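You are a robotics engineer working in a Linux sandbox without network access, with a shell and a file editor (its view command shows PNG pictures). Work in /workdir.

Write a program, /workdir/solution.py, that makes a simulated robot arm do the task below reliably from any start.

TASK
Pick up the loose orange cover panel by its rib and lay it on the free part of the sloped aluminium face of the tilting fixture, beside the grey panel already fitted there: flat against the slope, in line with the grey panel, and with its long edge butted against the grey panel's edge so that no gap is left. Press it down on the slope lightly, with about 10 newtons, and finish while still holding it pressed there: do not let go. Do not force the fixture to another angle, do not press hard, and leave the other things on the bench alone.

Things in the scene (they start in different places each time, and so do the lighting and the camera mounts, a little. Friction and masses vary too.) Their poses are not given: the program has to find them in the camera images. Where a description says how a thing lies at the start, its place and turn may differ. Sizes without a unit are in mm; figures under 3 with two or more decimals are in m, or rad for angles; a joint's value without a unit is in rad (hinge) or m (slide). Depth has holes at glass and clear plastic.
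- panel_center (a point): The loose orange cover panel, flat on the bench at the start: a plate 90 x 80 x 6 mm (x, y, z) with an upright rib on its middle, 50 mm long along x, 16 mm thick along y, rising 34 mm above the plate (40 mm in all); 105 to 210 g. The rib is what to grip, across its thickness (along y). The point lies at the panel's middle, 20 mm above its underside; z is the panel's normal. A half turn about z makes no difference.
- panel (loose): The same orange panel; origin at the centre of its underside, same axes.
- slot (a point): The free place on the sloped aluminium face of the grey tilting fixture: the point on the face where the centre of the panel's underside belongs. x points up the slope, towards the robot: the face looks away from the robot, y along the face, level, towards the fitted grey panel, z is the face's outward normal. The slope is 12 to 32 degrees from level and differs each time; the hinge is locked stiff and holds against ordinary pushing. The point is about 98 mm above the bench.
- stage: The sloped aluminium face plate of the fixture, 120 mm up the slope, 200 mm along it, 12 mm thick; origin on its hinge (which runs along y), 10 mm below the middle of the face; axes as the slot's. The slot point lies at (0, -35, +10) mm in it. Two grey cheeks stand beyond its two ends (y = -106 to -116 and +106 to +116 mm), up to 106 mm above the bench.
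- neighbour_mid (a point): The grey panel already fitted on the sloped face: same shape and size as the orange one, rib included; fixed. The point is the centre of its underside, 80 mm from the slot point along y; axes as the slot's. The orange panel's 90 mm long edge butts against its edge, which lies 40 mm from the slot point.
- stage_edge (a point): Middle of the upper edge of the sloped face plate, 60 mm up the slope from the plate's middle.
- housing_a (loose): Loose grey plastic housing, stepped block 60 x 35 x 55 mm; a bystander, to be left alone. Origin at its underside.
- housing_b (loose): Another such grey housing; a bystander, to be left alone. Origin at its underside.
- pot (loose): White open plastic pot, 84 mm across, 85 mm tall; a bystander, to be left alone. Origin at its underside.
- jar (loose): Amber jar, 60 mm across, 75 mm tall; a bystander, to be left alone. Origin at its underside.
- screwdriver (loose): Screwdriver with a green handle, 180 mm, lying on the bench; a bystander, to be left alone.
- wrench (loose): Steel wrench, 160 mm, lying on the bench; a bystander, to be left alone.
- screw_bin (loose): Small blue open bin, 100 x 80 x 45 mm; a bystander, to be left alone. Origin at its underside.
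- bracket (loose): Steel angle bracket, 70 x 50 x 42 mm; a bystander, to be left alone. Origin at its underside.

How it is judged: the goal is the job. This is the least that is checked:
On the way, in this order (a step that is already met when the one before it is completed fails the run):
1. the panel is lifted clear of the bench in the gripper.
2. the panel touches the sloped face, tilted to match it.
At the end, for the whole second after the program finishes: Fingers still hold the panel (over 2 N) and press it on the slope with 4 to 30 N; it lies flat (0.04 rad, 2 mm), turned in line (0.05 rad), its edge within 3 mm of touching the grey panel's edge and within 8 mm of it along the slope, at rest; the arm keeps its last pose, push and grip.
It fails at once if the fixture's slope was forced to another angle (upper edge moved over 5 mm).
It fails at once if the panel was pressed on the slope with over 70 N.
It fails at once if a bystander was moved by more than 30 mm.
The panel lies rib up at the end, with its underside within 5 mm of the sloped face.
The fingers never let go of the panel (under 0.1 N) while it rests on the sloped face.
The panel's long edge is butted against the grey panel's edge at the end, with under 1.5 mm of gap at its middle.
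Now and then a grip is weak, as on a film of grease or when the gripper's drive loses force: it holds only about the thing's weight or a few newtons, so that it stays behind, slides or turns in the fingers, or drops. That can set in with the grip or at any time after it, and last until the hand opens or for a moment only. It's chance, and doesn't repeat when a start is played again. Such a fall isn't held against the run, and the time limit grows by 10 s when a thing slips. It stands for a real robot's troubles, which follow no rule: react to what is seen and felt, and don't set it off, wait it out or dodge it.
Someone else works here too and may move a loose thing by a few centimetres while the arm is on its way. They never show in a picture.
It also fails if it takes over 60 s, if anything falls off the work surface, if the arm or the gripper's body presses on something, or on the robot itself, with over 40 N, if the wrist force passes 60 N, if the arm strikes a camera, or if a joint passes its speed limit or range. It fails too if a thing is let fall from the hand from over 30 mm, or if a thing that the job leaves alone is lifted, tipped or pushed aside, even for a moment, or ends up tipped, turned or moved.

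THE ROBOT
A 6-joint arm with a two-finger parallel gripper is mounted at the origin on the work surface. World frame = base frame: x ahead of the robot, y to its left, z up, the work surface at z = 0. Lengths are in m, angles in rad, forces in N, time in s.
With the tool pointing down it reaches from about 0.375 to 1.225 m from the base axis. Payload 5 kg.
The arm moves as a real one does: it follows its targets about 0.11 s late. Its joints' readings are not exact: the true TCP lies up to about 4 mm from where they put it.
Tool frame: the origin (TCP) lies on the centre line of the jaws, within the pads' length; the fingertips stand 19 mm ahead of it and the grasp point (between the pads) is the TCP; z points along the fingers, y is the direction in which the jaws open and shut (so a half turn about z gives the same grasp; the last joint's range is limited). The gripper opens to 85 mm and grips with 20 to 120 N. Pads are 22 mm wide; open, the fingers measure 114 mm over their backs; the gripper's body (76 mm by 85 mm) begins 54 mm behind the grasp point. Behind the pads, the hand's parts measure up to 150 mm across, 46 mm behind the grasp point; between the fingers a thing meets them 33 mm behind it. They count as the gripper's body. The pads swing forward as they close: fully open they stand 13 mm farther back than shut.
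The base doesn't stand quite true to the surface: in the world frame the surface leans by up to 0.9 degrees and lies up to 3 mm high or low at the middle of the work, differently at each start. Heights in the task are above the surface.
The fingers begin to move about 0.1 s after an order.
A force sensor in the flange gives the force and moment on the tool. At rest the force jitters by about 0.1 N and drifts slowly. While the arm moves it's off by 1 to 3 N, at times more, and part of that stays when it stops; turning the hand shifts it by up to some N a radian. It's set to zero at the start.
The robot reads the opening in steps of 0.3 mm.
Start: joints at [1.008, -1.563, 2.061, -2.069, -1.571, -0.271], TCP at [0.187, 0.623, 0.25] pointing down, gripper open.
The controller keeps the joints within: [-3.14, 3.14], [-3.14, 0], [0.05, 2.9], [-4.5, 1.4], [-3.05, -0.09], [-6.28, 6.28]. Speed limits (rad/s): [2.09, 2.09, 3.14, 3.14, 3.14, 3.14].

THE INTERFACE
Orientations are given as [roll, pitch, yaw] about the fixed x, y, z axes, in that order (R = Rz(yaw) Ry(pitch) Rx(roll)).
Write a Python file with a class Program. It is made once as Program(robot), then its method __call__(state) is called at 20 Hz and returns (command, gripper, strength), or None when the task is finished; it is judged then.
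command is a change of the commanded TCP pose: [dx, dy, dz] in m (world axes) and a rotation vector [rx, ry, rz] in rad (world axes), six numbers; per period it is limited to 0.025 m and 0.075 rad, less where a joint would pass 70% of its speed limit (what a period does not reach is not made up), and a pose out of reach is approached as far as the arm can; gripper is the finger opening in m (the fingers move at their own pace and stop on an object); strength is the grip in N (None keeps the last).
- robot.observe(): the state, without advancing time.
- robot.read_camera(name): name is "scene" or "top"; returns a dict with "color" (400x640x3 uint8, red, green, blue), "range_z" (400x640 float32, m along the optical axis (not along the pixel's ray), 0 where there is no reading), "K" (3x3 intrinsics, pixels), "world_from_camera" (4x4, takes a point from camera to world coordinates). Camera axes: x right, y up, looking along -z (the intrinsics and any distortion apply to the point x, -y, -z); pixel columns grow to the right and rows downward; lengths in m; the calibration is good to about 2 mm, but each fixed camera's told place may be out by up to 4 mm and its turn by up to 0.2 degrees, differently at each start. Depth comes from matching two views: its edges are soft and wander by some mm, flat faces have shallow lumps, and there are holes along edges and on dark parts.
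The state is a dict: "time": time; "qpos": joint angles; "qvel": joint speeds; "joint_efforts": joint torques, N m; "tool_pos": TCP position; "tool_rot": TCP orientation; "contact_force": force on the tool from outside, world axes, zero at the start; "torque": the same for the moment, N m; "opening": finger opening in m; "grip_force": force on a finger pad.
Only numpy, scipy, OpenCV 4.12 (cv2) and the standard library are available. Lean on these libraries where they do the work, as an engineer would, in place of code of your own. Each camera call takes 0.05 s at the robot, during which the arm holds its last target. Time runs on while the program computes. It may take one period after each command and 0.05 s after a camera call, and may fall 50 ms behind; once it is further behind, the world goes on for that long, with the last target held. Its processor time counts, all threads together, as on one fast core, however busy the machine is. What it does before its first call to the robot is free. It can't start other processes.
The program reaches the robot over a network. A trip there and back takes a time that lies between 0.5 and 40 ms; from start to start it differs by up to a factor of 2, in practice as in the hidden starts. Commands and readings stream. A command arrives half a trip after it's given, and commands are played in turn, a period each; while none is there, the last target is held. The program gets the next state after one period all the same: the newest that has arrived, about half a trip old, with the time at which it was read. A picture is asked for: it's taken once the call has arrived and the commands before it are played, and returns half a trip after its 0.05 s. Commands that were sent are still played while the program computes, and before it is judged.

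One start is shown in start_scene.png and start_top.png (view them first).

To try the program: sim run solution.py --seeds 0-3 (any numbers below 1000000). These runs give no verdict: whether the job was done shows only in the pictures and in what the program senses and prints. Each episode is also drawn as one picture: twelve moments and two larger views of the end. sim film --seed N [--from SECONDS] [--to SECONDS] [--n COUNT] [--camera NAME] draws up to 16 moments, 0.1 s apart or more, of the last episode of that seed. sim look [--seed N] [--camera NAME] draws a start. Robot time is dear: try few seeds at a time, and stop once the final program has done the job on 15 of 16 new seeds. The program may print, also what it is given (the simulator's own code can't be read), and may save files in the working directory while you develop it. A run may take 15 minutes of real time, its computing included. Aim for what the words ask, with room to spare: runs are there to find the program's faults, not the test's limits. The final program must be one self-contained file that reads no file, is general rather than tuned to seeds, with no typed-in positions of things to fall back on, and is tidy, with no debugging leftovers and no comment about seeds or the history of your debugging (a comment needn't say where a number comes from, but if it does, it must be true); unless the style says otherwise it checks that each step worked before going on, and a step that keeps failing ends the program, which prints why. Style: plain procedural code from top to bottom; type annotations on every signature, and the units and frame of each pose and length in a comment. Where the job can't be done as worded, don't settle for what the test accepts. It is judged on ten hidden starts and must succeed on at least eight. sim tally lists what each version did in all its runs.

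View /workdir/start_scene.png

View /workdir/start_top.png

```bash
cd /workdir; ls -la; sim --help; sim run --help; sim look --help; sim film --help; python3 -c "import matplotlib; print(matplotlib.__version__)"; nproc
```

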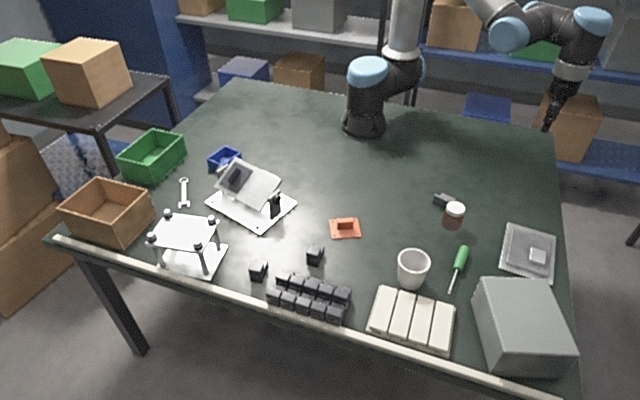

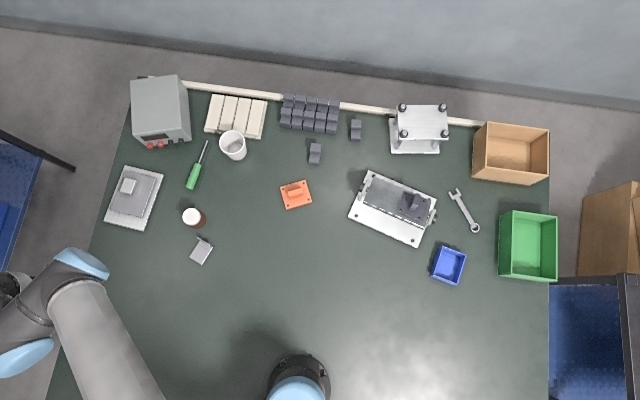

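```text
total 720
drwxr-xr-x  3 agent agent   4096 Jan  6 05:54 .
drwxr-xr-x 23 root  root    4096 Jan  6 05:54 ..
drwxr-xr-x  2 agent agent   4096 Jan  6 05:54 pics
-rw-r--r--  1 agent agent 400326 Jan  1  1970 start_scene.png
-rw-r--r--  1 agent agent 321600 Jan  1  1970 start_top.png
usage: sim [-h] {run,look,film,tally} ...

positional arguments:
  {run,look,film,tally}

options:
  -h, --help            show this help message and exit
usage: sim run [-h] [--seeds SEEDS] [--film] program

positional arguments:
  program

options:
  -h, --help     show this help message and exit
  --seeds SEEDS
  --film
usage: sim look [-h] [--seed SEED] [--camera CAMERA]

options:
  -h, --help       show this help message and exit
  --seed SEED
  --camera CAMERA
usage: sim film [-h] [--seed SEED] [--from START] [--to STOP] [--n N]
                [--camera CAMERA]

options:
  -h, --help       show this help message and exit
  --seed SEED
  --from START
  --to STOP
  --n N
  --camera CAMERA
4
Traceback (most recent call last):
  File "<string>", line 1, in <module>
    import matplotlib; print(matplotlib.__version__)
    ^^^^^^^^^^^^^^^^^
ModuleNotFoundError: No module named 'matplotlib'
```

```bash
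cd /workdir; mkdir -p data; cat > grab.py <<'E'
import numpy as np, pickle, time, os
class Program:
    def __init__(s, robot):
        s.r=robot
    def __call__(s, st):
        d={'state':st}
        for n in ('scene','top'):
            d[n]=[s.r.read_camera(n) for _ in range(4)]
        k=len(os.listdir('/workdir/data'))
        pickle.dump(d,open(f'/workdir/data/g_{time.time():.3f}.pkl','wb'))
        print(st); print(d['top'][0]['K'],d['top'][0]['world_from_camera'],d['scene'][0]['K'],d['scene'][0]['world_from_camera'])
        return None
E
time sim run grab.py --seeds 0-7 | head -120; ls data pics
```

```text
seed 0: ran (1.92 s)
  peaks (forces smoothed over 0.04 s; joint_speed as a share of its limit): {'wrist_N': 0.03, 'joint_speed': 0.0}
  printed:
    {'time': 0.0, 'qpos': array([ 1.00799442, -1.56330287,  2.0612104 , -2.068798  , -1.57080061,
           -0.27101441]), 'qvel': array([ 0.0004619 , -0.00018351, -0.00031449, -0.00068829, -0.00050481,
            0.00046749]), 'joint_efforts': array([ 2.14922643e-02, -4.26667743e+01, -4.13033491e+01, -4.11956181e+00,
           -1.80981702e-02,  2.17353582e-03]), 'tool_pos': array([0.18700037, 0.62253194, 0.25034124]), 'tool_rot': array([ 3.14156332e+00, -8.95609978e-05,  1.27900884e+00]), 'contact_force': array([0., 0., 0.]), 'torque': array([-3.11766288e-05, -4.38665128e-04,  2.65353098e-04]), 'grip_force': 0.0, 'opening': 0.085408}
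    [[377.39016153   0.         318.5557838 ]
     [  0.         377.39016153 198.74829184]
     [  0.           0.           1.        ]] [[-0.02236258  0.9729266  -0.2300299   0.30477191]
     [-0.99969503 -0.02417251 -0.0050529  -0.009474  ]
     [-0.0104765   0.22984675  0.97317045  1.21355401]
     [ 0.          0.          0.          1.        ]] [[403.64678487   0.         321.36995741]
     [  0.         403.64678487 198.02500736]
     [  0.           0.           1.        ]] [[-0.35980811 -0.62964537  0.68853818  1.40769087]
     [ 0.93292086 -0.25388173  0.25534827  0.32918396]
     [ 0.01402841  0.73422801  0.67875801  0.93520054]
     [ 0.          0.          0.          1.        ]]
seed 1: ran (1.93 s)
  peaks (forces smoothed over 0.04 s; joint_speed as a share of its limit): {'wrist_N': 0.03, 'joint_speed': 0.0}
  printed:
    {'time': 0.0, 'qpos': array([ 1.00800103, -1.56329671,  2.06120107, -2.06880458, -1.57079877,
           -0.27099675]), 'qvel': array([-3.21864012e-05,  1.32895150e-04, -4.88303225e-04, -2.79416249e-04,
            1.42206463e-03,  5.13413974e-04]), 'joint_efforts': array([-6.80647355e-01, -4.16098776e+01, -4.16189568e+01, -4.14758482e+00,
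           -2.33094987e-02,  5.07252176e-03]), 'tool_pos': array([0.18699972, 0.6225396 , 0.25034398]), 'tool_rot': array([ 3.14156248e+00, -9.94531459e-05,  1.27899778e+00]), 'contact_force': array([0., 0., 0.]), 'torque': array([0.00508438, 0.00338939, 0.00191585]), 'grip_force': 0.0, 'opening': 0.085408}
    [[377.39016153   0.         318.5557838 ]
     [  0.         377.39016153 198.74829184]
     [  0.           0.           1.        ]] [[-0.03829782  0.97350073 -0.22545422  0.30477313]
     [-0.9992389  -0.03898208  0.00141753  0.0114914 ]
     [-0.00740871  0.22533691  0.97425273  1.23671884]
     [ 0.          0.          0.          1.        ]] [[403.64678487   0.         321.36995741]
     [  0.         403.64678487 198.02500736]
     [  0.           0.           1.        ]] [[-0.32941324 -0.61832694  0.71355358  1.42039529]
     [ 0.9441332  -0.22369441  0.24201924  0.31571256]
     [ 0.00997093  0.75341397  0.65747089  0.88258812]
     [ 0.          0.          0.          1.        ]]
seed 2: ran (1.9 s)
  peaks (forces smoothed over 0.04 s; joint_speed as a share of its limit): {'wrist_N': 0.03, 'joint_speed': 0.0}
  printed:
    {'time': 0.0, 'qpos': array([ 1.00801027, -1.56329648,  2.06120546, -2.06879861, -1.57080588,
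           -0.27099119]), 'qvel': array([-3.33325852e-04, -1.16763604e-04,  2.18791201e-04,  4.98394092e-05,
           -5.53742184e-04, -6.21993788e-04]), 'joint_efforts': array([ 1.87482793e-01, -4.29227446e+01, -4.12280620e+01, -4.11260352e+00,
           -1.47582027e-02, -3.94232785e-03]), 'tool_pos': array([0.18699347, 0.62253693, 0.25034038]), 'tool_rot': array([ 3.14155848e+00, -8.73397868e-05,  1.27900146e+00]), 'contact_force': array([0., 0., 0.]), 'torque': array([-7.80509750e-05,  7.38649081e-04,  5.57010436e-04]), 'grip_force': 0.0, 'opening': 0.085408}
    [[377.39016153   0.         318.5557838 ]
     [  0.         377.39016153 198.74829184]
     [  0.           0.           1.        ]] [[-0.09346862  0.96752858 -0.23484476  0.29583938]
     [-0.99559575 -0.09254905  0.01495928  0.01552386]
     [-0.00726113  0.23520867  0.97191777  1.23548744]
     [ 0.          0.          0.          1.        ]] [[403.64678487   0.         321.36995741]
     [  0.         403.64678487 198.02500736]
     [  0.           0.           1.        ]] [[-0.35647348 -0.63210731  0.68801672  1.42495976]
     [ 0.93425592 -0.23357891  0.26945642  0.33194818]
     [-0.00961917  0.73883776  0.67381469  0.92288769]
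     [ 0.          0.          0.          1.        ]]
seed 3: ran (1.98 s)
  peaks (forces smoothed over 0.04 s; joint_speed as a share of its limit): {'wrist_N': 0.04, 'joint_speed': 0.0}
  printed:
    {'time': 0.0, 'qpos': array([ 1.00800376, -1.56329763,  2.06119875, -2.06879935, -1.57078963,
           -0.27100016]), 'qvel': array([-3.70974405e-04,  3.34641108e-04,  2.88864913e-04,  4.13642106e-04,
           -1.75620998e-04, -7.52827251e-05]), 'joint_efforts': array([ 8.08333993e-01, -4.30359562e+01, -4.11953220e+01, -4.10367176e+00,
            1.56831479e-02, -7.32766249e-04]), 'tool_pos': array([0.18699581, 0.62254125, 0.25034537]), 'tool_rot': array([ 3.14157183e+00, -9.99889025e-05,  1.27900392e+00]), 'contact_force': array([0., 0., 0.]), 'torque': array([-0.00400265,  0.00062692,  0.00305132]), 'grip_force': 0.0, 'opening': 0.085408}
    [[377.39016153   0.         318.5557838 ]
     [  0.         377.39016153 198.74829184]
     [  0.           0.           1.        ]] [[ 0.08846904  0.97191016 -0.21809144  0.29397943]
     [-0.99607088  0.087202   -0.0154473   0.00613268]
     [ 0.00400462  0.21860114  0.97580608  1.23177381]
     [ 0.          0.          0.          1.        ]] [[403.64678487   0.         321.36995741]
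     [  0.         403.64678487 198.02500736]
     [  0.           0.           1.        ]] [[-0.35121    -0.6419687   0.68156271  1.41219701]
     [ 0.9362708  -0.23538388  0.26075163  0.32164214]
     [-0.00696551  0.72970584  0.68372572  0.93070989]
     [ 0.          0.          0.          1.        ]]
seed 4: ran (1.93 s)
  peaks (forces smoothed over 0.04 s; joint_speed as a share of its limit): {'wrist_N': 0.03, 'joint_speed': 0.0}
  printed:
    {'time': 0.0, 'qpos': array([ 1.00800279, -1.56329649,  2.06120344, -2.06879399, -1.57079728,
           -0.27100076]), 'qvel': array([ 5.84665197e-05,  3.64819274e-04, -3.11587889e-04, -2.17782141e-04,
           -5.78729743e-04,  3.11502167e-04]), 'joint_efforts': array([-5.01295444e-01, -4.16486104e+01, -4.16150548e+01, -4.14540404e+00,
           -2.52490737e-02, -3.01915788e-03]), 'tool_pos': array([0.18699608, 0.62253664, 0.25034109]), 'tool_rot': array([ 3.14156745e+00, -8.71493969e-05,  1.27900355e+00]), 'contact_force': array([0., 0., 0.]), 'torque': array([ 0.00071004, -0.00132801,  0.00621443]), 'grip_force': 0.0, 'opening': 0.085408}
    [[377.39016153   0.         318.5557838 ]
     [  0.         377.39016153 198.74829184]
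     [  0.           0.           1.        ]] [[ 8.19616782e-02  9.69887720e-01 -2.29347104e-01  3.01009707e-01]
     [-9.96614673e-01  8.12473685e-02 -1.25721498e-02  9.46934472e-04]
     [ 6.44027492e-03  2.29601123e-01  9.73263503e-01  1.24318499e+00]
     [ 0.00000000e+00  0.00000000e+00  0.00000000e+00  1.00000000e+00]] [[403.64678487   0.         321.36995741]
     [  0.         403.64678487 198.02500736]
     [  0.           0.           1.        ]] [[-0.34013308 -0.61370537  0.71251331  1.43180913]
     [ 0.94035845 -0.21717317  0.26184308  0.35374439]
     [-0.00595573  0.7590794   0.65097081  0.91129138]
     [ 0.          0.          0.          1.        ]]
seed 5: ran (1.99 s)
  peaks (forces smoothed over 0.04 s; joint_speed as a share of its limit): {'wrist_N': 0.03, 'joint_speed': 0.0}
  printed:
    {'time': 0.0, 'qpos': array([ 1.00800427, -1.56330356,  2.06120172, -2.06880958, -1.57079597,
           -0.27100902]), 'qvel': array([ 0.00025417,  0.00080288, -0.00026868, -0.00096345,  0.00020072,
           -0.00012281]), 'joint_efforts': array([ 4.63975630e-02, -4.29759326e+01, -4.12221654e+01, -4.10707339e+00,
           -2.89708988e-02,  2.53222304e-03]), 'tool_pos': array([0.18699734, 0.62254106, 0.25034845]), 'tool_rot': array([ 3.14156219e+00, -1.10981478e-04,  1.27901329e+00]), 'contact_force': array([0., 0., 0.]), 'torque': array([-0.00598071, -0.00210348, -0.00051024]), 'grip_force': 0.0, 'opening': 0.085408}
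    [[377.39016153   0.         318.5557838 ]
     [  0.         377.39016153 198.74829184]
     [  0.           0.           1.        ]] [[-0.09729085  0.96927809 -0.22590813  0.29868012]
     [-0.99512841 -0.09837365  0.00648701  0.00718834]
     [-0.01593569  0.22543872  0.97412701  1.22420115]
     [ 0.          0.          0.          1.        ]] [[403.64678487   0.         321.36995741]
     [  0.         403.64678487 198.02500736]
     [  0.           0.           1.        ]] [[-0.37101939 -0.61856528  0.69261938  1.41307379]
     [ 0.92816283 -0.27054774  0.25557322  0.31167765]
     [ 0.02929789  0.73768619  0.67450776  0.91961781]
     [ 0.          0.          0.          1.        ]]
seed 6: ran (2.0 s)
  peaks (forces smoothed over 0.04 s; joint_speed as a share of its limit): {'wrist_N': 0.03, 'joint_speed': 0.0}
  printed:
    {'time': 0.0, 'qpos': array([ 1.00799396, -1.56330465,  2.06120152, -2.06880212, -1.57080818,
           -0.27099232]), 'qvel': array([-6.18254431e-04,  7.19029858e-04, -1.57784381e-06, -5.07134016e-04,
           -2.44879732e-04,  1.97427255e-04]), 'joint_efforts': array([-5.72526307e-01, -4.19038025e+01, -4.15355405e+01, -4.13340253e+00,
           -2.42707345e-02,  2.35119980e-03]), 'tool_pos': array([0.1870055 , 0.62253568, 0.25034837]), 'tool_rot': array([ 3.14155208e+00, -1.01776979e-04,  1.27898628e+00]), 'contact_force': array([0., 0., 0.]), 'torque': array([ 0.00073973, -0.00400239,  0.00275979]), 'grip_force': 0.0, 'opening': 0.085408}
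    [[377.39016153   0.         318.5557838 ]
     [  0.         377.39016153 198.74829184]
     [  0.           0.           1.        ]] [[ 0.02317821  0.97881719 -0.20341994  0.33952414]
     [-0.99972814  0.02320847 -0.00223701 -0.00673084]
     [ 0.00253145  0.20341649  0.97908903  1.23069636]
data:
g_1799214919.394.pkl
g_1799214920.127.pkl
g_1799214920.129.pkl
g_1799214920.602.pkl
g_1799214938.648.pkl
g_1799214938.821.pkl
g_1799214939.145.pkl
g_1799214939.196.pkl

pics:

real	0m37.593s
user	0m0.068s
sys	0m0.010s
```

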